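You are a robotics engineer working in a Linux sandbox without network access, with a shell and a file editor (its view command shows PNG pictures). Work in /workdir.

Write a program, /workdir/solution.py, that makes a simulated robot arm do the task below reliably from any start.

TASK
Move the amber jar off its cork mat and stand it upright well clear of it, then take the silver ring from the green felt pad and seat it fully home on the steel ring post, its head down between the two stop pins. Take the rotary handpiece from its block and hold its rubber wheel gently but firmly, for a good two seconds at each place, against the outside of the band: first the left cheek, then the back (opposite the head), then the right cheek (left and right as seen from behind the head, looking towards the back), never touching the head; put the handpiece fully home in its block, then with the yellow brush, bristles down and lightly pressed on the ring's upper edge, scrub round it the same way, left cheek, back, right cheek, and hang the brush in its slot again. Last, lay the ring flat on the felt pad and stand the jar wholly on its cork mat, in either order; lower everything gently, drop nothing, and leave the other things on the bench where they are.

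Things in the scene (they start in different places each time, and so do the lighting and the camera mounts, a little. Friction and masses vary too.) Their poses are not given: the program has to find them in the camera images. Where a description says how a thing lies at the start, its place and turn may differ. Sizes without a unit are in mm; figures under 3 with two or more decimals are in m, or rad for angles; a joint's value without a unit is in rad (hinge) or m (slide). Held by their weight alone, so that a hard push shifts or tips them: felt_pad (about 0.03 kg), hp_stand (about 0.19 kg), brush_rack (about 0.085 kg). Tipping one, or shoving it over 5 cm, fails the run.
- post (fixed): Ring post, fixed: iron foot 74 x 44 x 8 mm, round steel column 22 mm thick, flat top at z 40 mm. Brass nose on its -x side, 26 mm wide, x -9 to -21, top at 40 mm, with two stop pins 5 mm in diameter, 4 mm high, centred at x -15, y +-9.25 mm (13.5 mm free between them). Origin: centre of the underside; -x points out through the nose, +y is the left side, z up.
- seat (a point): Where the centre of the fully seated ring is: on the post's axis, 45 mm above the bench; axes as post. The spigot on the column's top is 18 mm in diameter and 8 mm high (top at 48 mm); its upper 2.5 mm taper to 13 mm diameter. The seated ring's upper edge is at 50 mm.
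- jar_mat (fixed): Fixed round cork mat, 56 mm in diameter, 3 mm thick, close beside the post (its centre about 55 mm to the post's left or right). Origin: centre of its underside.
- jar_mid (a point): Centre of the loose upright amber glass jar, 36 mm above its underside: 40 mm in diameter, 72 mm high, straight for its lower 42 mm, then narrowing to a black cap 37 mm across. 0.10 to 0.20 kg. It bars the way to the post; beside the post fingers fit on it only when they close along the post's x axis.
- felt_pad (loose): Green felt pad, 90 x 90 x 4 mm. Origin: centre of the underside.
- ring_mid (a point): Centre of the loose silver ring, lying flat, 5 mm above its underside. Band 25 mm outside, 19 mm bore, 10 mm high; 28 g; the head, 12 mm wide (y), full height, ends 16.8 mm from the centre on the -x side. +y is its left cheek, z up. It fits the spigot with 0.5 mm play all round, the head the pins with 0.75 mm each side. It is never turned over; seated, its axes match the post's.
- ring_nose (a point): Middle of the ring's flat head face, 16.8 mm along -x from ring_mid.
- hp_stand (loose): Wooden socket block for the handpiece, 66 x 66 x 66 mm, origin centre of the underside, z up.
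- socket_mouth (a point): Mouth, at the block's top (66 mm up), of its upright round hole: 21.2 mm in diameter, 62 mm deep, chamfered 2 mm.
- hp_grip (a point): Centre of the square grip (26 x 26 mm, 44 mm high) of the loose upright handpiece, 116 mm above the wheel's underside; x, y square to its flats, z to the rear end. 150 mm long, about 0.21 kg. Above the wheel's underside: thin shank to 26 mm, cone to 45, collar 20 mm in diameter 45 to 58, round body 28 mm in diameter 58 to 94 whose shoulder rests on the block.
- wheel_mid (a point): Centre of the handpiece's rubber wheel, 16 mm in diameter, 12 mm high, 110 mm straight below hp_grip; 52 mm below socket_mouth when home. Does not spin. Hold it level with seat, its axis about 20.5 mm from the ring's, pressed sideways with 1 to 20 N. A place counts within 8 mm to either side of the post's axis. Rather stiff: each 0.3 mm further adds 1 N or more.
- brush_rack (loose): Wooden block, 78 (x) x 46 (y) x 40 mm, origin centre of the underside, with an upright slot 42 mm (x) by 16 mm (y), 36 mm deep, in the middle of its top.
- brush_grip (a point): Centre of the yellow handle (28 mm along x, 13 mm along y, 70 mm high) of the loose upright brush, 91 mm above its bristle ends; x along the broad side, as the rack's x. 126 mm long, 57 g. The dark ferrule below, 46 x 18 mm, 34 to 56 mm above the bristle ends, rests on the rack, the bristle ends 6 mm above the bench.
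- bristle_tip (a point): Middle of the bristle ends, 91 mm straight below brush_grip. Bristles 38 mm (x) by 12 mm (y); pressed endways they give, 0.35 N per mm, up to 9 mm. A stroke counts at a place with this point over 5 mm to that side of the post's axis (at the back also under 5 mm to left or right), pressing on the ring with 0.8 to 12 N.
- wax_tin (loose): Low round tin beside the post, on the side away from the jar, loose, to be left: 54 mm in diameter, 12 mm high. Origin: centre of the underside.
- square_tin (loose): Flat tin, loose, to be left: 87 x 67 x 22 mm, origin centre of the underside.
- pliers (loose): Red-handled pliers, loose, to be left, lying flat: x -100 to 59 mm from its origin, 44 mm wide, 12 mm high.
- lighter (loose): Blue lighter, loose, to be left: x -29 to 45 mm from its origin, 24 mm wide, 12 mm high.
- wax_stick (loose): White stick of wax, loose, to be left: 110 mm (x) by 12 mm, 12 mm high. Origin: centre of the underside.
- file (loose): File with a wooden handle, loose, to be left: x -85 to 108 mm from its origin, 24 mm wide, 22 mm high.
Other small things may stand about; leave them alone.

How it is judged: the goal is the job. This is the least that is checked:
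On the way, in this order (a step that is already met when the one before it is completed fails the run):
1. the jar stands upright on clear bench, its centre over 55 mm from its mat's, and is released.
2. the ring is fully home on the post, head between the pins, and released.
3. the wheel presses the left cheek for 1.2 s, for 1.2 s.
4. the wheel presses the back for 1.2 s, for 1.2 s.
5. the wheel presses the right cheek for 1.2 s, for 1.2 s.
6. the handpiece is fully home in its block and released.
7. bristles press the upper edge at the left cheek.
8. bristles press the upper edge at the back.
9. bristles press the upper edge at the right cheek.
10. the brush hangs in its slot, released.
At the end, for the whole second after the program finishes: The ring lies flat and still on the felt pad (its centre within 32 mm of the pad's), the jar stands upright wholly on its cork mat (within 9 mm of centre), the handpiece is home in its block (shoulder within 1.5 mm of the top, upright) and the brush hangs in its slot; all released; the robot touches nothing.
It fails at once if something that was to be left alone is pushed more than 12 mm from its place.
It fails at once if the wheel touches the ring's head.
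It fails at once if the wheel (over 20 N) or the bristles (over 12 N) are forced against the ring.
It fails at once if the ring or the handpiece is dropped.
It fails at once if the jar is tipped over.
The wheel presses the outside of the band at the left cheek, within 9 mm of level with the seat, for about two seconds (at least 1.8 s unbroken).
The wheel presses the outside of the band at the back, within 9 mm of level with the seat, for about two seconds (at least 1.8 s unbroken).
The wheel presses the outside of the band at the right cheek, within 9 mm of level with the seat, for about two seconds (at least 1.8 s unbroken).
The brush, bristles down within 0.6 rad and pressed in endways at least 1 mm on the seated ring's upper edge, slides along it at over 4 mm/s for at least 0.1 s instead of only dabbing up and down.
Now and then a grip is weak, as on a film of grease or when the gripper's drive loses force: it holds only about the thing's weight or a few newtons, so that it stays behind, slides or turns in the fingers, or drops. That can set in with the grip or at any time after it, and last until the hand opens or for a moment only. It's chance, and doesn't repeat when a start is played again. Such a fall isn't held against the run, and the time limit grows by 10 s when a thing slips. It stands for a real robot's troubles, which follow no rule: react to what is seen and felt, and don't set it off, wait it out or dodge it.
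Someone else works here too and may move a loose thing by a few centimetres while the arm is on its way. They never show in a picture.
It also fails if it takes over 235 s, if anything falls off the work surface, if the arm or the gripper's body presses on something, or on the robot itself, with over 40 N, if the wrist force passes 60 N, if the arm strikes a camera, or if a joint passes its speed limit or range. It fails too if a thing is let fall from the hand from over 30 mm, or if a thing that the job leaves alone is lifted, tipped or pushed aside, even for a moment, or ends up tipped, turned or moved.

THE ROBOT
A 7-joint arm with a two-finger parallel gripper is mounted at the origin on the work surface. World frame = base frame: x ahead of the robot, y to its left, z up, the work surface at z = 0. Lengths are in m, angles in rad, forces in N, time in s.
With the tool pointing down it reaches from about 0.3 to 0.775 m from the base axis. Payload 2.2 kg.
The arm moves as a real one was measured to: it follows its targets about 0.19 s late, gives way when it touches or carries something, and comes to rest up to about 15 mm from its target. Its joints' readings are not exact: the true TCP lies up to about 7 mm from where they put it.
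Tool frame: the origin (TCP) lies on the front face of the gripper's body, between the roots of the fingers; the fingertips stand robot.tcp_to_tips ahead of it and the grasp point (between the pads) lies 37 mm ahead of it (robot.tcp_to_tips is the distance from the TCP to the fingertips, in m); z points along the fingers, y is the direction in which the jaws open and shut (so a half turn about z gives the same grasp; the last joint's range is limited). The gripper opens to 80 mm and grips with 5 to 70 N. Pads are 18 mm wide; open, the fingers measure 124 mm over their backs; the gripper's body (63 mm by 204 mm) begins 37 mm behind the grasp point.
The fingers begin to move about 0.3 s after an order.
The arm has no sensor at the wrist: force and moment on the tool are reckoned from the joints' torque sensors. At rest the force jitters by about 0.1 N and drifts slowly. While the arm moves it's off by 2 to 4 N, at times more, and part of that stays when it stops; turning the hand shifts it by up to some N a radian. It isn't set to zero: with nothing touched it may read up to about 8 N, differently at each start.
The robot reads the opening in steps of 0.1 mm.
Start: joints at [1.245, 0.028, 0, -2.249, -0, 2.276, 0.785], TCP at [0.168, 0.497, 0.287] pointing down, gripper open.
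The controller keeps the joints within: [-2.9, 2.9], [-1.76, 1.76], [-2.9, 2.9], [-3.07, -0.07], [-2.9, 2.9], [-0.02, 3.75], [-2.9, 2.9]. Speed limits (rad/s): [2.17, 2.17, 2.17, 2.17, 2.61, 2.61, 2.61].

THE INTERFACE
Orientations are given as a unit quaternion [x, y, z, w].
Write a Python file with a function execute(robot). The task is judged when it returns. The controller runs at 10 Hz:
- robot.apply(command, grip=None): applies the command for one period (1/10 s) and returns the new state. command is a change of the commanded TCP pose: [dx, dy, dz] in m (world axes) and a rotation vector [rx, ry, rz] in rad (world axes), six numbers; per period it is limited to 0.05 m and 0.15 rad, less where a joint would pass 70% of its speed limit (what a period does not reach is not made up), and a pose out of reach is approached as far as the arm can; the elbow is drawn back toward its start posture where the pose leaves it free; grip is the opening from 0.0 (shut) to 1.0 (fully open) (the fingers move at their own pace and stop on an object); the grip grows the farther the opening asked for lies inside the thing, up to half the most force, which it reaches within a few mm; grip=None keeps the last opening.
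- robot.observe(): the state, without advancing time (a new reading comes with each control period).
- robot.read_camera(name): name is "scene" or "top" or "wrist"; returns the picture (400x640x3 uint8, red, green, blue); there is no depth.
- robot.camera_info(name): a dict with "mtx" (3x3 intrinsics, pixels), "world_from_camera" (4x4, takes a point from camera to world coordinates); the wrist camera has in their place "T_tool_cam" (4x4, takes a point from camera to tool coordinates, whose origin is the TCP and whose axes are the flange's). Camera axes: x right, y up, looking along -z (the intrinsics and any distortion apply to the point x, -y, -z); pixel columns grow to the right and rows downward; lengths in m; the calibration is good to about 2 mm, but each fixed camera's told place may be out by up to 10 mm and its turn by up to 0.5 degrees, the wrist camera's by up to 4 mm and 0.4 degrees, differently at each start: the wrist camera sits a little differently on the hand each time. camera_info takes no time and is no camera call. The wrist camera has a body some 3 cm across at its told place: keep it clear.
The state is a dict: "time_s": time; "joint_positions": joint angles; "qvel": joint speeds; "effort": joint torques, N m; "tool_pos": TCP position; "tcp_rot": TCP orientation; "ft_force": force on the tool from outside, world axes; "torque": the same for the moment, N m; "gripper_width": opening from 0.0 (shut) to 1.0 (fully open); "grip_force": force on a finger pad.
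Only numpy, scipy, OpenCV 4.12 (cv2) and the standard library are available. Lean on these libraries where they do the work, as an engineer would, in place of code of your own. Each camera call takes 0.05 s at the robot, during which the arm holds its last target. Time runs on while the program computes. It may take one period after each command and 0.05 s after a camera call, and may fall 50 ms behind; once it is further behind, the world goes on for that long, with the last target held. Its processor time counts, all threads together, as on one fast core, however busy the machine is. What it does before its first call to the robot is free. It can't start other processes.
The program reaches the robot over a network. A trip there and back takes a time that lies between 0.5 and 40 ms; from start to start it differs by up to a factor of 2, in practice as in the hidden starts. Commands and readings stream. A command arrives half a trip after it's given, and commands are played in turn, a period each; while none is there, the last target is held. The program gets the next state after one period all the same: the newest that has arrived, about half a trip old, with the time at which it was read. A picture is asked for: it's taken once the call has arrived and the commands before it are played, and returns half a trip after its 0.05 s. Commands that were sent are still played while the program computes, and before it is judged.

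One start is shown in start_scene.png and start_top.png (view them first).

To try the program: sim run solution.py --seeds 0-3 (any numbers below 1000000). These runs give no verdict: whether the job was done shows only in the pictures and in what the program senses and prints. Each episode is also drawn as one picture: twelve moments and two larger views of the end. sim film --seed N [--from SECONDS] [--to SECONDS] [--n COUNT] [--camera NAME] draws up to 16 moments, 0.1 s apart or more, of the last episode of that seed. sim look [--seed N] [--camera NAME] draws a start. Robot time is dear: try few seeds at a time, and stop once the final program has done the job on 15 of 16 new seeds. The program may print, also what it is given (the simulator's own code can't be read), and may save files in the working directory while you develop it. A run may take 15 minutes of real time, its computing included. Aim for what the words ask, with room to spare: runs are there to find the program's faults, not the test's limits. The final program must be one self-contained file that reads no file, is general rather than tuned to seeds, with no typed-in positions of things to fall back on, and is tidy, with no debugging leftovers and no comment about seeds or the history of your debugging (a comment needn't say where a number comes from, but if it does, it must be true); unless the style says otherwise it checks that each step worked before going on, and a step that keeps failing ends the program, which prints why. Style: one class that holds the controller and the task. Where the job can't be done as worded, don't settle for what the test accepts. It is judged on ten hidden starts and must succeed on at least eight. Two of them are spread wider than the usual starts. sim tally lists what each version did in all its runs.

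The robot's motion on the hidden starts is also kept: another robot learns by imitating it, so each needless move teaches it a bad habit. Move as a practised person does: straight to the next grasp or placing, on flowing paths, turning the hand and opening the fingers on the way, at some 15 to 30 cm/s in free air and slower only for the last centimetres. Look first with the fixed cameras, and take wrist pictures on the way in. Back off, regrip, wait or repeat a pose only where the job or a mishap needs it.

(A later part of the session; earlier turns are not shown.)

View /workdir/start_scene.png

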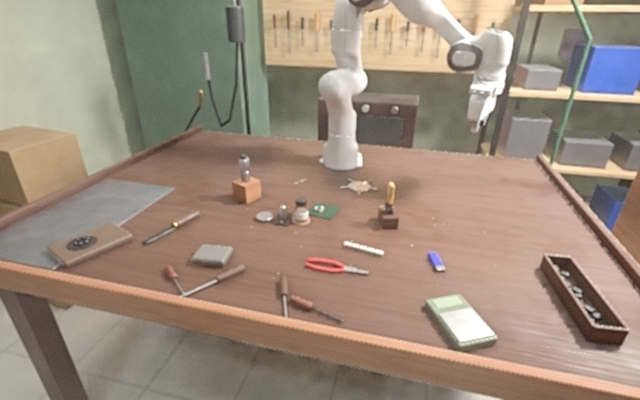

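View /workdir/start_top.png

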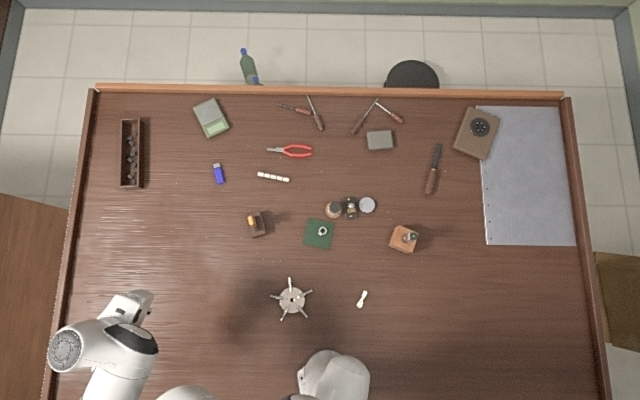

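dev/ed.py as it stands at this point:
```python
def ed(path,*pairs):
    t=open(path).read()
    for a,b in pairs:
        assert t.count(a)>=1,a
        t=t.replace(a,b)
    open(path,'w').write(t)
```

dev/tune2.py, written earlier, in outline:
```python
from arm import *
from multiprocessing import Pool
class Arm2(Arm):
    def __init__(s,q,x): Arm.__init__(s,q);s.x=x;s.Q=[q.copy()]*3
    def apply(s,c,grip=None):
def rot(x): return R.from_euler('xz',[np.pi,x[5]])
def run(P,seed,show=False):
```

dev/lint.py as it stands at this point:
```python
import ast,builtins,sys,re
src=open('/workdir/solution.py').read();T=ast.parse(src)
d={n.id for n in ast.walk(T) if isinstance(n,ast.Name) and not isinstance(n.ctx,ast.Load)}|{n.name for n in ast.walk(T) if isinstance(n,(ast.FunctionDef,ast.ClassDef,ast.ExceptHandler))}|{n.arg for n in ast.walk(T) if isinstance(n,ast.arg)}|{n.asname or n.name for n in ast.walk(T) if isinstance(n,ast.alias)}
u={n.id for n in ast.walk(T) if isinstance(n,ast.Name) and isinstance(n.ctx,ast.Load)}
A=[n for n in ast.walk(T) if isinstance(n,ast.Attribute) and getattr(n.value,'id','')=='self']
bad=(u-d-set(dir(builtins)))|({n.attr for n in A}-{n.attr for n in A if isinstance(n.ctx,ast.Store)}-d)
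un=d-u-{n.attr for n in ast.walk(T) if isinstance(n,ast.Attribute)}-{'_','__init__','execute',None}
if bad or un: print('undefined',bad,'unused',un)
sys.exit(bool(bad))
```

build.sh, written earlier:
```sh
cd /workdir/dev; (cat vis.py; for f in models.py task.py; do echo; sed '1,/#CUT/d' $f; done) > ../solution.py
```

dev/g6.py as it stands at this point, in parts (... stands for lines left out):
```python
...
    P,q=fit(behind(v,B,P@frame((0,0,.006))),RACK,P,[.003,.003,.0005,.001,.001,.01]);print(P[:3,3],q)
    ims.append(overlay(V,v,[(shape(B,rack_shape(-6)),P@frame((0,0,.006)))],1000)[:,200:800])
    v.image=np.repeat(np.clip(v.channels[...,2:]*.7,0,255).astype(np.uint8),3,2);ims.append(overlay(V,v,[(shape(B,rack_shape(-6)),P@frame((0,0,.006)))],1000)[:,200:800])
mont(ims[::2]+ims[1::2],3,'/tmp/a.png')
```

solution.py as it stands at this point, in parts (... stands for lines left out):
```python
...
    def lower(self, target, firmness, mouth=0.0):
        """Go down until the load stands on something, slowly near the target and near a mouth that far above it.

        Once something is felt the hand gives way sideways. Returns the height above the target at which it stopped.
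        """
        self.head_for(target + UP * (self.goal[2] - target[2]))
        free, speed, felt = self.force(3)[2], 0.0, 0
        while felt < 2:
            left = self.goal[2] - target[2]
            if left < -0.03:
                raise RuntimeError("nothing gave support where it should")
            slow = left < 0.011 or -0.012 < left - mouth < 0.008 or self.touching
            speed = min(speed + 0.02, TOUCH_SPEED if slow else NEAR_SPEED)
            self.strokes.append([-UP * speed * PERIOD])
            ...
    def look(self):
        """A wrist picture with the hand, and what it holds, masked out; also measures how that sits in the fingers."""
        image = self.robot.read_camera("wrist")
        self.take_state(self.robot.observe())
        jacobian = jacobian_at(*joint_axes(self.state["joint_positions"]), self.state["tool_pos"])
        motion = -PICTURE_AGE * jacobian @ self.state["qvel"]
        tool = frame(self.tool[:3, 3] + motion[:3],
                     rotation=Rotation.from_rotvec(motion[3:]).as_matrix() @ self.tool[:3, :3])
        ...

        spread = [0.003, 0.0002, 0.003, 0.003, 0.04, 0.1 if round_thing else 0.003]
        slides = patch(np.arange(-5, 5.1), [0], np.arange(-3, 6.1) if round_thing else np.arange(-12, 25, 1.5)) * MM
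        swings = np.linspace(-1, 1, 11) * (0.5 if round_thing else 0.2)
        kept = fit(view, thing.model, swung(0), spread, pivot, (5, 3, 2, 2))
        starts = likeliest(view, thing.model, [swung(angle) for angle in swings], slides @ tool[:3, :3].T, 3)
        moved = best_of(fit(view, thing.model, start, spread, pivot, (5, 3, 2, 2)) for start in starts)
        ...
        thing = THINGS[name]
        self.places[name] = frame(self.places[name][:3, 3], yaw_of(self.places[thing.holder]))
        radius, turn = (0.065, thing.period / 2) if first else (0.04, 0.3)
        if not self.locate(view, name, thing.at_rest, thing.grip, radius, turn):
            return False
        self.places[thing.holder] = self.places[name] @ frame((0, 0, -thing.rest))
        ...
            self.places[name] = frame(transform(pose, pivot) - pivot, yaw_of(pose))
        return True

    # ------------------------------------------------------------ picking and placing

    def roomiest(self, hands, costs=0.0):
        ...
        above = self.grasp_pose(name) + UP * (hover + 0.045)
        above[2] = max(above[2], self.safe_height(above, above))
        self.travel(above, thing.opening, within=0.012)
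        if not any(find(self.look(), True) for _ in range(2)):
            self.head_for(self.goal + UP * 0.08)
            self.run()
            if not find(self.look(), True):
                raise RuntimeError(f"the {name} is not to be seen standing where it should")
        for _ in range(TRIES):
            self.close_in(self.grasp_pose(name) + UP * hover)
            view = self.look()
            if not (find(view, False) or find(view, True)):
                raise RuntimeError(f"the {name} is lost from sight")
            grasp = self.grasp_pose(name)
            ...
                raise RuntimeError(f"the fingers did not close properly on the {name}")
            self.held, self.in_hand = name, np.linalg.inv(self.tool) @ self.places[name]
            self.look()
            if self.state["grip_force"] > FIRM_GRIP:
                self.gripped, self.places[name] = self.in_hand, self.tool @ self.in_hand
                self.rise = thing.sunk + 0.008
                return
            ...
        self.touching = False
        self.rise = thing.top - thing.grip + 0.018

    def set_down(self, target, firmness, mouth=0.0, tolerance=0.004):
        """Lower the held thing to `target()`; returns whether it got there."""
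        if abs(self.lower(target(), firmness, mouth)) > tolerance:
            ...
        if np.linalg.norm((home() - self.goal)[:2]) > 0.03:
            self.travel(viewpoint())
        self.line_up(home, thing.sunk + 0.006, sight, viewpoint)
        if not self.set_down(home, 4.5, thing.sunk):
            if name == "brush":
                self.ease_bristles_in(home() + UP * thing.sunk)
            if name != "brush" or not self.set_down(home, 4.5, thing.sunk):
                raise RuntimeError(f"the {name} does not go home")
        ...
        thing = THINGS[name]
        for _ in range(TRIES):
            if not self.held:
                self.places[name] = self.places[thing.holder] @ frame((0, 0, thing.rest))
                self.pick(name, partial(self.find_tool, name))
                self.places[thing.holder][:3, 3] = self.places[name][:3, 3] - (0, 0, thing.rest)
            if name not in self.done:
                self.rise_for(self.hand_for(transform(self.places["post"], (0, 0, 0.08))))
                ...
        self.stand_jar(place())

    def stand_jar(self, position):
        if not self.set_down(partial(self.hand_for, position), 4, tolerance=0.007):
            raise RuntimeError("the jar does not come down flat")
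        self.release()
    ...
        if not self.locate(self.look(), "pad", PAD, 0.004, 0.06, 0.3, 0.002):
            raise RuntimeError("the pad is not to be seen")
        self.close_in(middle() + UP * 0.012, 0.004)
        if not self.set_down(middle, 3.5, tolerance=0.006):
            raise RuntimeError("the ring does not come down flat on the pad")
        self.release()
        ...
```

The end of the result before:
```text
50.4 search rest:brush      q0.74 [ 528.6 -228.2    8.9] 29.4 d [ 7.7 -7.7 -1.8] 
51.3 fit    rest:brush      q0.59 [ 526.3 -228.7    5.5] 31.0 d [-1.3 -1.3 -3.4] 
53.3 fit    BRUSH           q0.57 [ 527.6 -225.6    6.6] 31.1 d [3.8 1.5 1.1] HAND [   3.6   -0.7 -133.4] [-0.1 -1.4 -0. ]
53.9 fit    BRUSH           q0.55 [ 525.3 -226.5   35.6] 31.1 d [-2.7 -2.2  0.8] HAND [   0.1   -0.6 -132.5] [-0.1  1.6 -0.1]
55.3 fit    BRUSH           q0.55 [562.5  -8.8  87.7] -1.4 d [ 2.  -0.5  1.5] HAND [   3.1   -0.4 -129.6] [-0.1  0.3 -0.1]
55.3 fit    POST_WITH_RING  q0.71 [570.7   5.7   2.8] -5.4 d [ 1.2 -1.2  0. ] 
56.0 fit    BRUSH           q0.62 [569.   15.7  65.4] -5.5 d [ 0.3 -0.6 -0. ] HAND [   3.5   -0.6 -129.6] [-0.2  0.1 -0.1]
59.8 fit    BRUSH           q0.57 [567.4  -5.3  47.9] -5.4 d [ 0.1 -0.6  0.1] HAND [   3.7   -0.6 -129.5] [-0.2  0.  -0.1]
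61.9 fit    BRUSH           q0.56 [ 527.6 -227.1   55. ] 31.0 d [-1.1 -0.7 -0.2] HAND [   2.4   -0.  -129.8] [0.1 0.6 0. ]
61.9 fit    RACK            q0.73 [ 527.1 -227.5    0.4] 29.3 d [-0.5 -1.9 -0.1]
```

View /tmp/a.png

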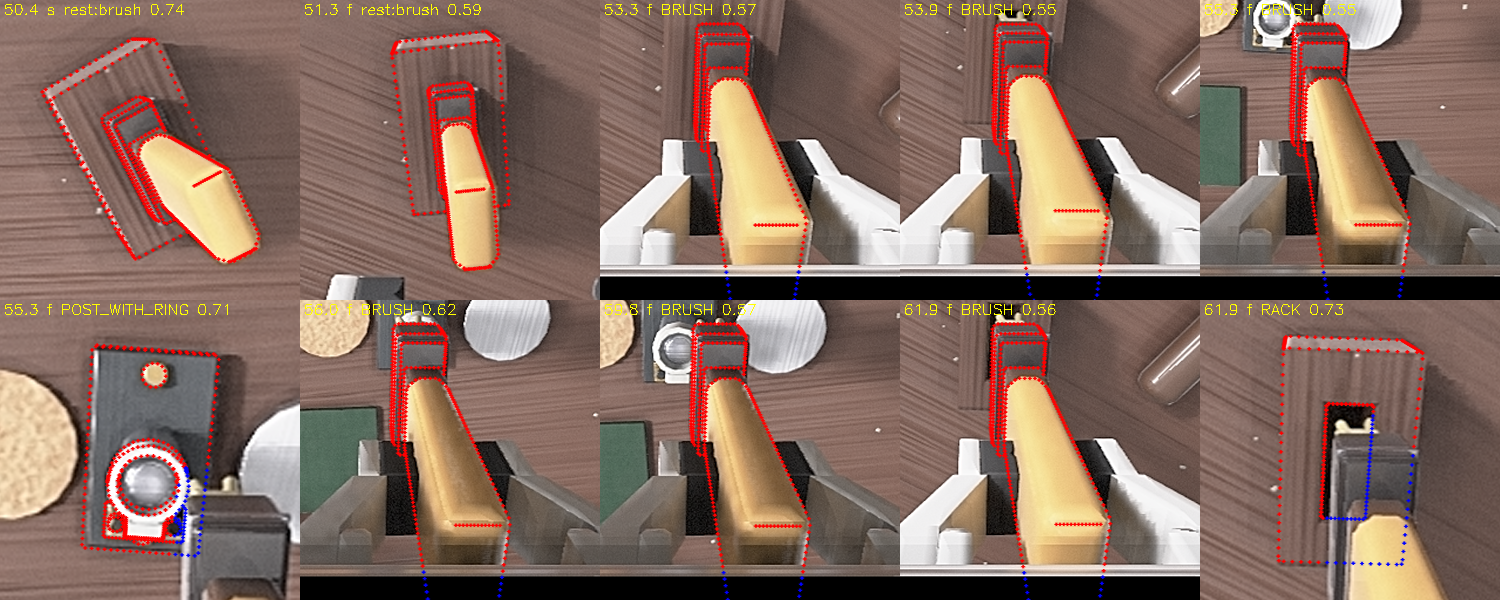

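```bash
cd /workdir/dev; python3 - <<'E'
from ed import ed
ed('task.py',('''        while felt < 2:
            left = self.goal[2] - target[2]
            if left < -0.03:
                raise RuntimeError("nothing gave support where it should")
''','''        while felt < 2 and (left := self.goal[2] - target[2]) > -0.012:
'''),
('''        Once something is felt the hand gives way sideways. Returns the height above the target at which it stopped.''','''        Once something is felt the hand gives way sideways. A load that slides up in the fingers is never felt, so
        the hand also stops a little below the target. Returns the height above the target at which it stopped.'''),
('''            if self.state["grip_force"] > FIRM_GRIP:
                self.gripped''','''            if self.robot.observe()["grip_force"] > FIRM_GRIP:
                self.gripped'''),
('''            self.look()
            self.stand_jar(self.places["jar"][:3, 3])
''','''            self.look()
            stood = self.places["jar"][:3, 3]
            if (self.tool @ self.in_hand)[2, 3] < stood[2] + 0.004:
                self.release()
            else:
                self.stand_jar(stood)
'''),
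('''        swings = np.linspace(-1, 1, 11) * (0.5 if round_thing else 0.2)
''','''        stride = 0.1 if round_thing else 0.04
        swings = np.arange(-5, 6) * stride - wrap(swing, stride)
'''),
('''                self.places[name] = self.places[thing.holder] @ frame((0, 0, thing.rest))
''','''                self.places[thing.holder][2, 3] = bench = self.places["post"][2, 3]
                self.places[name] = self.places[thing.holder] @ frame((0, 0, thing.rest))
'''),
('''self.places[thing.holder][:3, 3] = self.places[name][:3, 3] - (0, 0, thing.rest)''','''self.places[thing.holder][:3, 3] = (*self.places[name][:2, 3], bench)'''),
('thing.grip, radius, turn)','thing.grip, radius, turn, rise=0.001)'),
('''        if not self.set_down(home, 4.5, thing.sunk):''','''        goes_home = partial(self.set_down, home, 4.5, thing.sunk)
        if not goes_home():'''),('not self.set_down(home, 4.5, thing.sunk):','not goes_home():'),
('mouth=0.0, tolerance=0.004','mouth=0.0, tolerance=0.006'),('position), 4, tolerance=0.007)','position), 4)'),('3.5, tolerance=0.006)','3.5)'))
E
sh build.sh; cat > w1.py <<'E'
import sys; sys.path.insert(0,'/workdir')
from tune2 import *; import solution as V
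def go(a):
    mode,within,seed=a;rg=np.random.default_rng(seed);x=X.copy();x[:7]*=rg.uniform(.75,1.2,7);x[20]=rg.uniform(1.1,1.5)
    A=Arm2(log[55][2]['joint_positions'],x);o=V.RingPolisher(A);out=[]
    for y in (.2,-.1,.15,-.2):
        y0=o.goal[1];g=np.r_[rg.uniform(.45,.6),y,.22,0,0,0];o.head_for(g);o.run(within);Y=[]
        if mode>=2: o.last_advance=o.strokes[0][0]*1 if o.strokes else 0*g; o.step()
        for k in range(2): s=A.apply(np.zeros(6));Y.append(s['tool_pos'][1]);o.take_state(s)
        if mode&1: o.last_advance=np.zeros(6)
        o.head_for(g-V.UP*.04)
        for k in range(12): o.step();Y.append(o.state['tool_pos'][1])
        Y=(np.array(Y)-y)*np.sign(y-y0)*1e3;out.append([np.maximum(-np.diff(Y),0).sum(),Y.max(),abs(Y[7:10]).mean()])
    return np.mean(out[1:],0)
with Pool(4) as p:
  for m in (0,1,2,3):
    for w in (.012,.006,0): print(m,w,np.mean(p.map(go,[(m,w,s) for s in range(4)]),0))
E
python3 w1.py
```

```text
0 0.012 [3.5634 2.1865 1.4881]
0 0.006 [3.5634 2.1865 1.4881]
0 0 [3.465  2.2173 0.9863]
1 0.012 [0.6506 0.043  0.4539]
1 0.006 [0.6506 0.043  0.4539]
1 0 [3.4126 2.1836 0.8294]
2 0.012 [5.4179 1.7813 0.4255]
2 0.006 [5.4179 1.7813 0.4255]
2 0 [2.158  0.7816 0.5651]
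3 0.012 [4.0152 1.8979 0.5384]
3 0.006 [4.0152 1.8979 0.5384]
3 0 [2.158  0.7816 0.5651]
```

```bash
cd /workdir/dev; sed -i 's/for k in range(2): s=A/for k in range(1): s=A/; s/(0,1,2,3)/(0,1)/' w1.py; python3 w1.py; python3 - <<'E'
from ed import ed
ed('task.py',('''        self.take_state(self.robot.observe())
''','''        self.take_state(self.robot.observe())
        self.last_advance = np.zeros(6)  # the target stands still while a picture is taken and worked on
'''))
E
sh build.sh; python3 lint.py; cd ..; sim run solution.py --seeds 100-107
```

```text
0 0.012 [2.2021 1.329  0.7656]
0 0.006 [2.2021 1.329  0.7656]
0 0 [2.1029 1.3957 0.53  ]
1 0.012 [1.3245 0.0445 0.4725]
1 0.006 [1.3245 0.0445 0.4725]
1 0 [2.0551 1.1808 0.5671]
undefined set() unused {'total'}
seed 100: ran (86.02 s, 1.17 s of it while the program computed)
  peaks (forces smoothed over 0.04 s; joint_speed as a share of its limit): {'wrist_N': 7.82, 'joint_speed': 0.5}
  printed:
    The job is done.
seed 101: ran (81.71 s, 1.21 s of it while the program computed)
  peaks (forces smoothed over 0.04 s; joint_speed as a share of its limit): {'wrist_N': 7.75, 'joint_speed': 0.5}
  printed:
    The job is done.
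seed 102: ran (80.63 s, 1.11 s of it while the program computed)
  peaks (forces smoothed over 0.04 s; joint_speed as a share of its limit): {'wrist_N': 9.15, 'joint_speed': 0.55}
  printed:
    The job is done.
seed 103: ran (83.27 s, 1.32 s of it while the program computed)
  peaks (forces smoothed over 0.04 s; joint_speed as a share of its limit): {'wrist_N': 8.9, 'joint_speed': 0.5}
  printed:
    The job is done.
seed 104: ran (82.98 s, 1.23 s of it while the program computed)
  peaks (forces smoothed over 0.04 s; joint_speed as a share of its limit): {'wrist_N': 10.36, 'joint_speed': 0.48}
  printed:
    The job is done.
seed 105: ran (86.05 s, 1.18 s of it while the program computed)
  peaks (forces smoothed over 0.04 s; joint_speed as a share of its limit): {'wrist_N': 9.6, 'joint_speed': 0.47}
  printed:
    The job is done.
seed 106: ran (83.37 s, 1.06 s of it while the program computed)
  peaks (forces smoothed over 0.04 s; joint_speed as a share of its limit): {'wrist_N': 7.96, 'joint_speed': 0.47}
  printed:
    The job is done.
seed 107: ran (86.13 s, 1.18 s of it while the program computed)
  peaks (forces smoothed over 0.04 s; joint_speed as a share of its limit): {'wrist_N': 7.28, 'joint_speed': 0.49}
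  printed:
    The job is done.
seed 100 drawn, picture: /workdir/pics/film_114_100.png
seed 101 drawn, picture: /workdir/pics/film_114_101.png
seed 102 drawn, picture: /workdir/pics/film_114_102.png
seed 103 drawn, picture: /workdir/pics/film_114_103.png
seed 104 drawn, picture: /workdir/pics/film_114_104.png
seed 105 drawn, picture: /workdir/pics/film_114_105.png
seed 106 drawn, picture: /workdir/pics/film_114_106.png
seed 107 drawn, picture: /workdir/pics/film_114_107.png
8 run
```

```bash
cd /workdir; n=$(grep -n "picking and placing" solution.py | cut -d: -f1); sed -n "$n,\$p" solution.py; python3 - <<'E'
import re
s=open('solution.py').read()
for m in re.finditer(r'(?m)(\n+)^(def |class |# ----)',s):
    prev=s[:m.start()].split('\n')[-1]
    if len(m[1])!=3 and not prev.startswith('#'): print('spacing',s[m.end()-4:m.end()+30])
E
grep -n "^[A-Z_]* = \|^#" solution.py | cut -c1-130; cat > dev/ends.py <<'E'
import sys,glob,cv2,numpy as np
R=[cv2.imread(f)[675:,:] for f in sys.argv[1:]];R=[cv2.resize(r,(1000,375),interpolation=cv2.INTER_AREA) for r in R]
cv2.imwrite('/tmp/a.png',np.vstack([np.hstack(R[i:i+2]) for i in range(0,len(R),2)]))
E
python3 dev/ends.py pics/film_114_*.png
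```

View /tmp/a.png

```text
    # ------------------------------------------------------------ picking and placing

    def roomiest(self, hands, costs=0.0):
        """Of some hand poses, the one that best combines room for the hand, little turning and its own cost."""
        hands = np.array(hands)
        room = np.minimum(self.clearance(hands), ELBOW_ROOM)
        return hands[np.argmax(room - 0.001 * abs(hands[:, 5] - self.goal[5]) - costs)]

    def grasp_pose(self, name):
        """The ring is taken by its cheeks, or where the hand has no room for that, askew or by head and back."""
        thing, place = THINGS[name], self.places[name]
        post_yaw = yaw_of(self.places["post"])

        def hand(yaw, offset=(0, 0, 0)):
            position = transform(place, offset) + (0, 0, thing.grip + GRASP_DEPTH)
            return np.r_[position, 0, 0, reachable_yaw(yaw, position)]

        skews = np.array([0, -0.17, 0.17, -0.33, 0.33])
        if name == "ring":
            hands = [hand(yaw_of(place) + skew, (0, 0, ABOVE_PINS * (abs(skew) > 0.2))) for skew in skews]
            hands += [hand(yaw_of(place) + turn, (RING_MIDDLE, 0, ABOVE_PINS)) for turn in (np.pi / 2, -np.pi / 2)]
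            return self.roomiest(hands, np.r_[0.012 * abs(skews), 0.004, 0.004])
        if name == "jar":
            hands = np.array([hand(post_yaw + turn + skew) for turn in (np.pi / 2, -np.pi / 2) for skew in skews])
            at_mat = hands + np.r_[(self.places["mat"] - place)[:2, 3], np.zeros(4)]
            cramped = np.maximum(ELBOW_ROOM - self.clearance(at_mat), 0)
            return self.roomiest(hands, cramped + 0.012 * np.r_[abs(skews), abs(skews) + 0.4])
        return hand(post_yaw + wrap(yaw_of(place) - post_yaw, thing.period))

    def hand_for(self, position, yaw=None):
        """The hand pose that puts the held thing's lowest point there, upright and, if given, at that yaw."""
        carried = frame(0, rotation=DOWN) @ self.in_hand
        hand_yaw = self.goal[5] if yaw is None else reachable_yaw(yaw - yaw_of(carried), position)
        lean = np.cross((frame(0, hand_yaw) @ carried)[:3, 2], (0, 0, 1))[:2]
        hand = np.r_[0, 0, 0, lean * (np.linalg.norm(lean) > 0.055), hand_yaw]
        hand[:3] = position - (tool_frame(hand) @ self.in_hand)[:3, 3]
        return hand

    def move_fingers(self, opening):
        """Returns when the fingers stop, or are opening and well clear."""
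        self.opening, widths = opening, [self.width]
        while len(widths) < 20 and not (opening and widths[-1] > widths[0] + 0.009):
            self.step()
            widths.append(self.width)
            if len(widths) > 5 and abs(widths[-1] - widths[-2]) < 0.0005:
                break

    def pick(self, name, find):
        """Come in from above with two looks on the way, and grip."""
        thing = THINGS[name]
        hover = thing.top - thing.grip + 0.028
        above = self.grasp_pose(name) + UP * (hover + 0.045)
        above[2] = max(above[2], self.safe_height(above, above))
        self.travel(above, thing.opening, within=0.012)
        if not any(find(self.look(), True) for _ in range(2)):
            self.head_for(self.goal + UP * 0.08)
            self.run()
            if not find(self.look(), True):
                raise RuntimeError(f"the {name} is not to be seen standing where it should")
        for _ in range(TRIES):
            self.close_in(self.grasp_pose(name) + UP * hover)
            view = self.look()
            if not (find(view, False) or find(view, True)):
                raise RuntimeError(f"the {name} is lost from sight")
            grasp = self.grasp_pose(name)
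            if np.linalg.norm((grasp - self.goal) * [1, 1, 0, 0, 0, 0.05]) < 0.015:
                break
        self.head_for(grasp + UP * (self.goal[2] - grasp[2]))
        self.run(0.006)
        self.head_for(grasp, speed=NEAR_SPEED)
        self.settle(0.0015, 6)
        if self.error_from(grasp)[2] < -0.006:
            raise RuntimeError(f"the hand cannot get down to the {name}")
        self.grip(name)
        if name in ("jar", "ring") and name not in self.bench_heights:
            # Seen close up in the fingers, these two tell the bench's height better than any distant view.
            self.bench_heights[name] = self.places[name][2, 3] - thing.rest
            for fixed in ("post", "mat"):
                self.places[fixed][2, 3] = np.mean(list(self.bench_heights.values()))

    def grip(self, name):
        """Close the fingers on a thing, anew if the pads feel too little force to carry it."""
        thing = THINGS[name]
        for _ in range(TRIES):
            self.touching, self.feedback[:2] = True, 0
            self.move_fingers(0.0)
            self.halt()
            if abs(self.width - thing.width) > 0.004:
                raise RuntimeError(f"the fingers did not close properly on the {name}")
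            self.held, self.in_hand = name, np.linalg.inv(self.tool) @ self.places[name]
            self.look()
            if self.robot.observe()["grip_force"] > FIRM_GRIP:
                self.gripped, self.places[name] = self.in_hand, self.tool @ self.in_hand
                self.rise = thing.sunk + 0.008
                return
            print(f"The grip on the {name} is weak; gripping it anew.")
            self.release()
        raise RuntimeError(f"the grip on the {name} stays weak")

    def slip_since(self, in_hand):
        """Looks, and returns how far the held thing's lowest point has moved in the hand."""
        self.look()
        return np.linalg.norm((self.in_hand - in_hand)[:3, 3])

    def release(self):
        thing = THINGS[self.held]
        self.places[self.held], self.held = self.tool @ self.in_hand, None
        self.move_fingers(thing.opening)
        self.touching = False
        self.rise = thing.top - thing.grip + 0.018

    def set_down(self, target, firmness, mouth=0.0, tolerance=0.006):
        """Lower the held thing to `target()`; returns whether it got there."""
        if abs(self.lower(target(), firmness, mouth)) > tolerance:
            self.look()
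        return self.state["tool_pos"][2] - target()[2] < tolerance

    def line_up(self, target, gap, sight, viewpoint):
        """Come to rest `gap` above `target()` by way of `viewpoint()`, looking again if the picture moves that much."""
        for _ in range(TRIES):
            self.head_for(viewpoint())
            self.settle(0.003, 6)
            self.touching = False
            if not sight(self.look()):
                raise RuntimeError(f"the place for the {self.held} is not to be seen")
            if np.linalg.norm((viewpoint() - self.goal) * [1, 1, 0.5, 0.1, 0.1, 0.03]) < 0.005:
                break
        self.head_for(target() + UP * gap)
        self.settle(0.0012, 5)

    def ease_bristles_in(self, above_slot):
        """Run bristles that stand on the slot's rim round a small circle, so that they spring into it."""
        centre = above_slot - UP * BRISTLE_GIVE
        self.touching = False
        self.head_for(*(centre + np.r_[point * MM, np.zeros(4)] for point in circle(2.5, sides=8)), centre, speed=0.015)
        self.run()

    def put_away(self):
        """Slide the held tool home into its holder and let go."""
        name, thing = self.held, THINGS[self.held]
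        yaw = yaw_of(self.places[name])

        def sight(view):
            return self.locate(view, thing.holder, thing.holder_model, thing.rest + thing.sunk, 0.06, 0.3, 0.0007)

        def home():
            place = self.places[thing.holder]
            return self.hand_for(transform(place, (0, 0, thing.rest)),
                                 yaw + wrap(yaw_of(place) - yaw, np.pi) if name == "brush" else None)

        def viewpoint():
            """The brush is held a little aside, where it does not hide the slot's long edge."""
            hand, aside = home(), 0.004 * (name == "brush")
            return hand + np.r_[transform(frame(0, hand[5]), (0, -aside, thing.sunk + 0.016)), 0, 0, 0]

        if np.linalg.norm((home() - self.goal)[:2]) > 0.03:
            self.travel(viewpoint())
        self.line_up(home, thing.sunk + 0.006, sight, viewpoint)
        goes_home = partial(self.set_down, home, 4.5, thing.sunk)
        if not goes_home():
            if name == "brush":
                self.ease_bristles_in(home() + UP * thing.sunk)
            if name != "brush" or not goes_home():
                raise RuntimeError(f"the {name} does not go home")
        self.release()

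    def work_with(self, name, work):
        """Fetch a tool, do its work and put it back; a grip that gives way is renewed in the holder."""
        thing = THINGS[name]
        for _ in range(TRIES):
            if not self.held:
                self.places[thing.holder][2, 3] = bench = self.places["post"][2, 3]
                self.places[name] = self.places[thing.holder] @ frame((0, 0, thing.rest))
                self.pick(name, partial(self.find_tool, name))
                self.places[thing.holder][:3, 3] = (*self.places[name][:2, 3], bench)
            if name not in self.done:
                self.rise_for(self.hand_for(transform(self.places["post"], (0, 0, 0.08))))
                if self.slip_since(self.gripped) < 0.008 and self.state["grip_force"] > FIRM_GRIP and work():
                    self.done.add(name)
                else:
                    print(f"The {name} is not held firmly; gripping it anew.")
            self.put_away()
            if name in self.done:
                return
        raise RuntimeError(f"the work with the {name} keeps failing")

    # ------------------------------------------------------------ the job

    def parking_place(self):
        """The nearest patch of clear bench that the jar reaches in a straight line and where it is in nothing's way."""
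        mat, post = self.places["mat"][:2, 3], self.places["post"]
        distance = np.linalg.norm(BENCH - mat, axis=2)
        spots = BENCH[(distance > 0.085) & (distance < 0.2) & (abs(np.linalg.norm(BENCH, axis=2) - 0.54) < 0.2)]
        along = post[:2, 0]

        def room_at(points):
            cells = np.round((points - self.bench_shift - BENCH[0, 0]) / CELL).astype(int)
            return self.room[tuple(np.clip(cells, 0, np.array(self.room.shape) - 1).T)]

        heading = (spots - mat) / np.linalg.norm(spots - mat, axis=1, keepdims=True)
        margins = [room_at(spots) - 0.03] + [room_at(spots + side * 0.04 * along) - 0.012 for side in (-1, 1)]
        margins += [room_at(way) - 0.005 for way in np.linspace(mat + 0.075 * heading, spots, 5)]
        margins += [distance_to_segment(transform(post, (x, 0, 0))[:2], mat, spots) - 0.02 for x in (-0.02, 0.02)]
        margins.append(np.linalg.norm(spots - self.places["pad"][:2, 3], axis=1) - 0.125)
        margins += [distance_to_segment(self.places[name][:2, 3], mat, spots) - 0.07 for name in ("block", "rack")]
        hands = np.c_[spots, np.tile(self.hand_for(post[:3, 3])[2:], (len(spots), 1))]
        margins += [self.clearance(way) for way in np.linspace(self.goal, hands, 4)[1:]]
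        score = np.minimum(np.min(margins, axis=0), 0.03) - 0.12 * np.linalg.norm(spots - mat, axis=1)
        for tried in self.parking_tried:
            score -= 0.03 * (np.linalg.norm(spots - tried, axis=1) < 0.04)
        self.parking_tried.append(spots[score.argmax()])
        return np.r_[self.parking_tried[-1], post[2, 3]]

    def move_jar(self, place, sight):
        """Carry the jar low over the bench to `place()` and stand it there."""
        if not self.held:
            self.pick("jar", self.find_jar)
        target, width = self.hand_for(place()), self.width
        self.head_for(self.goal + UP * (target[2] + 0.028 - self.goal[2]))
        self.run()
        if self.width < width - 0.0012:
            self.look()
            stood = self.places["jar"][:3, 3]
            if (self.tool @ self.in_hand)[2, 3] < stood[2] + 0.004:
                self.release()
            else:
                self.stand_jar(stood)
            raise RuntimeError("the jar slid in the fingers")
        self.head_for(target + UP * 0.028, speed=0.13)
        self.run(0.003)
        sight(self.look())
        self.stand_jar(place())

    def stand_jar(self, position):
        if not self.set_down(partial(self.hand_for, position), 4):
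            raise RuntimeError("the jar does not come down flat")
        self.release()

    def park_jar(self):
        self.move_jar(cache(self.parking_place), lambda view: None)

    def return_jar(self):
        def sight_mat(view):
            return self.locate(view, "mat", MAT, 0.003, 0.012, rise=0.001)

        self.move_jar(lambda: transform(self.places["mat"], (0, 0, 0.003)), sight_mat)
        self.head_for(self.goal + UP * 0.075)
        self.run()
        self.rise = 0.0
        view = self.look()
        upright = self.find_jar(view, False)
        sight_mat(behind(view, JAR, self.places["jar"]))
        if not upright or np.linalg.norm((self.places["jar"] - self.places["mat"])[:2, 3]) > 0.0065:
            raise RuntimeError("the jar does not stand wholly on its mat")

    def seat_ring(self):
        def seat():
            return self.hand_for(transform(self.places["post"], (0, 0, SEAT)), yaw_of(self.places["post"]))

        def sight(view):
            return self.locate(view, "post", POST, SEAT, 0.018, rise=0.0003)

        if not self.held:
            self.pick("ring", self.find_ring)
        self.travel(seat() + UP * 0.036, within=0.003)
        sight(self.look())
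        self.line_up(seat, 0.011, sight, lambda: seat() + UP * 0.015)
        if not self.set_down(seat, 6, tolerance=0.0025):
            rested = self.goal
            for twist in (0.07, -0.07, 0):
                self.head_for(rested + (0, 0, -0.007, 0, 0, twist), speed=0.01)
                self.settle(0, 2)
                if self.state["tool_pos"][2] < min(rested[2] - 0.003, seat()[2] + 0.002):
                    break
            self.halt()
            if self.state["tool_pos"][2] - seat()[2] > 0.004:
                raise RuntimeError("the ring does not go down on the post")
        self.places["post"][2, 3] += np.clip(self.state["tool_pos"][2] - seat()[2], -0.0015, 0.0015)
        self.release()
        self.step()
        found = self.find_ring_on_post(self.look())
        offset = np.linalg.inv(self.places["post"]) @ self.places["ring"]
        if not found or np.linalg.norm(offset[:2, 3]) > 0.0025 or abs(yaw_of(offset)) > 0.11:
            raise RuntimeError("the ring is not home on the post")

    def return_ring(self):
        def middle():
            position = transform(self.places["pad"], (0, 0, 0.004))
            yaw = yaw_of(tool_frame(self.goal) @ self.in_hand)
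            return self.roomiest([self.hand_for(position, yaw + turn) for turn in np.linspace(-1.6, 1.6, 17)])

        if not self.held:
            self.pick("ring", self.find_ring)
        self.travel(middle() + UP * 0.05)
        if not self.locate(self.look(), "pad", PAD, 0.004, 0.06, 0.3, 0.002):
            raise RuntimeError("the pad is not to be seen")
        self.close_in(middle() + UP * 0.012, 0.004)
        if not self.set_down(middle, 3.5):
            raise RuntimeError("the ring does not come down flat on the pad")
        self.release()
        self.step()
        flat = self.locate(self.look(), "ring", RING, 0.005, 0.012, rise=0.001)
        if not flat or np.linalg.norm((self.places["ring"] - self.places["pad"])[:2, 3]) > 0.025:
            raise RuntimeError("the ring does not lie flat in the middle of the pad")

    def sight_seated_ring(self):
        self.locate(self.look(), "post", POST_WITH_RING, SEAT, 0.012, rise=0.0003)

    def beside_ring(self, angle, distance):
        """Wheel level with the band, the jaws in line with the pressure so that it cannot swing the handpiece."""
        post = self.places["post"]
        position = transform(post, (distance * np.cos(angle), distance * np.sin(angle), SEAT))
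        return self.hand_for(position, yaw_of(post) + np.pi / 2 - abs(angle))

    def press(self, angle):
        """Hold the wheel against the band at a steady force; returns whether that lasted."""
        contact = self.beside_ring(angle, WHEEL_DISTANCE)
        outward = self.places["post"][:3, :3] @ (np.cos(angle), np.sin(angle), 0)
        self.head_for(contact, speed=0.015)
        for _ in range(3):
            self.step()
        free, push, lasted = self.force(4), 1.0, 0.0
        self.touching = True
        for _ in range(50):
            self.push = -push * outward
            self.step()
            felt = (self.force() - free) @ outward
            push = np.clip(push + 0.3 * (WHEEL_FORCE - felt), 0, 12)
            lasted = lasted + PERIOD if felt > 0.55 * WHEEL_FORCE else 0.0
            if lasted >= PRESS_TIME or np.linalg.norm(self.error_from(contact)[:3]) > 0.009:
                break
        stayed_put = self.slip_since(self.in_hand) < 0.006
        self.head_for(self.beside_ring(angle, WHEEL_DISTANCE + 0.004))
        for share in (0.5, 0.2, 0.0):
            self.push = -share * push * outward
            self.step()
        self.touching = False
        return lasted >= PRESS_TIME and stayed_put

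    def polish(self):
        """Press the wheel on each place still to be done, swinging round the band in between."""
        clear = WHEEL_DISTANCE + 0.0065
        self.travel(self.beside_ring(self.to_polish[0], clear) + UP * 0.035)
        self.sight_seated_ring()
        self.head_for(self.beside_ring(self.to_polish[0], clear), speed=NEAR_SPEED)
        self.rise = 0.02
        while self.to_polish:
            self.settle(0.003, 4)
            self.sight_seated_ring()
            if not self.press(self.to_polish[0]):
                return False
            last = self.to_polish.pop(0)
            if self.to_polish:
                arc = np.linspace(last, self.to_polish[0], 9)[1:]
                self.head_for(*(self.beside_ring(angle, clear) for angle in arc))
        return True

    def scrub(self):
        """One sweep of the bristles round the ring's upper edge; returns whether they stayed pressed in."""
        def on_edge(angle, height=-BRISTLE_GIVE):
            post = self.places["post"]
            position = transform(post, (0.011 * np.cos(angle), 0.011 * np.sin(angle), SEAT + 0.010 + height))
            return self.hand_for(position, yaw_of(post))

        sweep = np.linspace(1.9, -1.9, 20)
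        self.travel(on_edge(sweep[0], 0.03))
        self.sight_seated_ring()
        self.head_for(on_edge(sweep[0], 0.005), speed=NEAR_SPEED)
        self.run()
        self.look()
        self.head_for(on_edge(sweep[0]), speed=0.014)
        self.run(BRISTLE_GIVE / 2)
        self.push = -UP[:3] * BRISTLE_FORCE
        self.run()
        self.head_for(*(on_edge(angle) for angle in sweep[1:]), speed=0.014)
        self.run()
        self.look()
        self.rise, self.push = 0.025, np.zeros(3)
        return np.linalg.norm(self.error_from(on_edge(sweep[-1]))[:3] * (0.6, 0.6, 1)) < 0.003

    def recover(self):
        """After a mishap: stop, open an empty hand, and make the next move start upwards."""
        self.strokes, self.goal = [[self.last_advance / 2]], self.reference + self.last_advance / 2
        self.touching, self.feedback, self.push = False, np.ones(6), np.zeros(3)
        if not self.held and not self.opening:
            self.move_fingers(max(0.04, self.width + 0.015))
        self.rise = 0.04

    def do_job(self):
        self.survey()
        self.calibrate_wrist_camera()
        for stage in (self.park_jar, self.seat_ring, partial(self.work_with, "handpiece", self.polish),
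                      partial(self.work_with, "brush", self.scrub), self.return_ring, self.return_jar):
            for tries_left in reversed(range(TRIES)):
                try:
                    stage()
                    break
                except RuntimeError as mishap:
                    if not tries_left:
                        raise
                    print(f"Trying again: {mishap}.")
                    self.recover()


def execute(robot):
    cv2.setNumThreads(1)
    try:
        RingPolisher(robot).do_job()
    except RuntimeError as trouble:
        print(f"Stopped: {trouble}.")
    else:
        print("The job is done.")
15:MM = 1e-3
18:# ---------------------------------------------------------------- frames
41:# ---------------------------------------------------------------- shapes (sizes in mm)
128:# ---------------------------------------------------------------- pictures
140:EDGE_CHANNELS = np.float32([[0.3, 0.59, 0.11], [4, -4, 0], [0, 4, -4]])
323:RING = ring_shape()
324:PAD = prism(rectangle(90, 90), 0, 4, "top bottom", spacing=4)
325:POST = shape(prism(rectangle(74, 44), 0, 7.3, "top bottom"), prism(circle(11), 8, 40, "top"),
330:POST_WITH_RING = shape(POST, ring_shape(40))
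331:MAT = prism(circle(28, sides=28), 0, 3, "top")
332:JAR = shape(prism(circle(20), 0, 42, ""), prism(circle(20.8, sides=20), 10, 34),
334:BLOCK = block_shape()
335:HANDPIECE_ENDS = shape(prism(circle(8), 0, 12, spacing=1.2), prism(circle(10), 45, 58, ""),
338:HANDPIECE = shape(HANDPIECE_ENDS, bevelled_box(26, 26, 94, 138, 2.5, spacing=1.5))
339:RACK = rack_shape()
340:BRUSH = shape(prism(rectangle(38, 12), 0, 34, ""), bevelled_box(46, 18, 34, 50, 1.3, spacing=1.5),
346:# What is carried. Heights are above the thing's own lowest point: where it is gripped, its top, and how deep it
347:# sits in its holder; `rest` is that lowest point's height above the bench, and `period` the symmetry about z.
348:THINGS = {
361:# Radius and height of an upright cylinder round each thing that stands tall enough to be in the hand's way.
362:OBSTACLES = {"jar": (0.021, 0.072), "handpiece": (0.019, 0.150), "brush": (0.025, 0.126),
364:ELBOW_ROOM = 0.018
365:RING_MIDDLE = -0.00215
366:ABOVE_PINS = 0.003
367:SEAT = 0.040
368:WHEEL_DISTANCE = 0.0205
369:WHEEL_FORCE = 4.2
370:PRESS_TIME = 2.1
371:BRISTLE_GIVE = 0.0055
372:BRISTLE_FORCE = 1.9
373:BUMP_FORCE = 12
374:FIRM_GRIP = 14
375:SEEN = 0.3
376:CLEARLY_SEEN = 0.4
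377:TRIES = 4
380:# ---------------------------------------------------------------- the fixed cameras
393:# Points on each thing (mm) and how their colour differs from the bench's, in the terms of `bench_contrast`.
394:COLOURS = {
404:CELL = 0.004
405:BENCH = np.stack(np.meshgrid(np.arange(0.1, 0.9, CELL), np.arange(-0.7, 0.7, CELL), indexing="ij"), -1)
440:# ---------------------------------------------------------------- the arm
441:# A hand pose is six numbers: the TCP's position, the lean from straight down about world x and y, and the yaw.
443:PERIOD = 0.1
444:MAX_OPENING = 0.08
445:GRASP_DEPTH = 0.037
446:FLANGE_TO_TCP = 0.066
447:DOWN = np.diag([1.0, -1.0, -1.0])
448:UP = np.array([0, 0, 1.0, 0, 0, 0])
449:LINKS = [(0, 0.333, 0), (0, 0, -1), (0, 0.316, 1), (0.0825, 0, 1), (-0.0825, 0.384, -1), (0, 0, 1), (0.088, 0, 1)]
450:# A model of the arm's give and joint friction that matches its logged free motion.
451:HAND_STIFFNESS = np.diag([400.0, 400, 400, 15, 15, 15])
452:JOINT_STIFFNESS = np.diag([40.0, 30, 50, 25, 35, 25, 10])
453:JOINT_FRICTION = np.array([0.8, 1.2, 0.53, 0.6, 0.57, 0.71, 0.27])
454:FREE_SPEED = 0.22
455:NEAR_SPEED = 0.07
456:TOUCH_SPEED = 0.02
457:PICTURE_AGE = 0.055
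```

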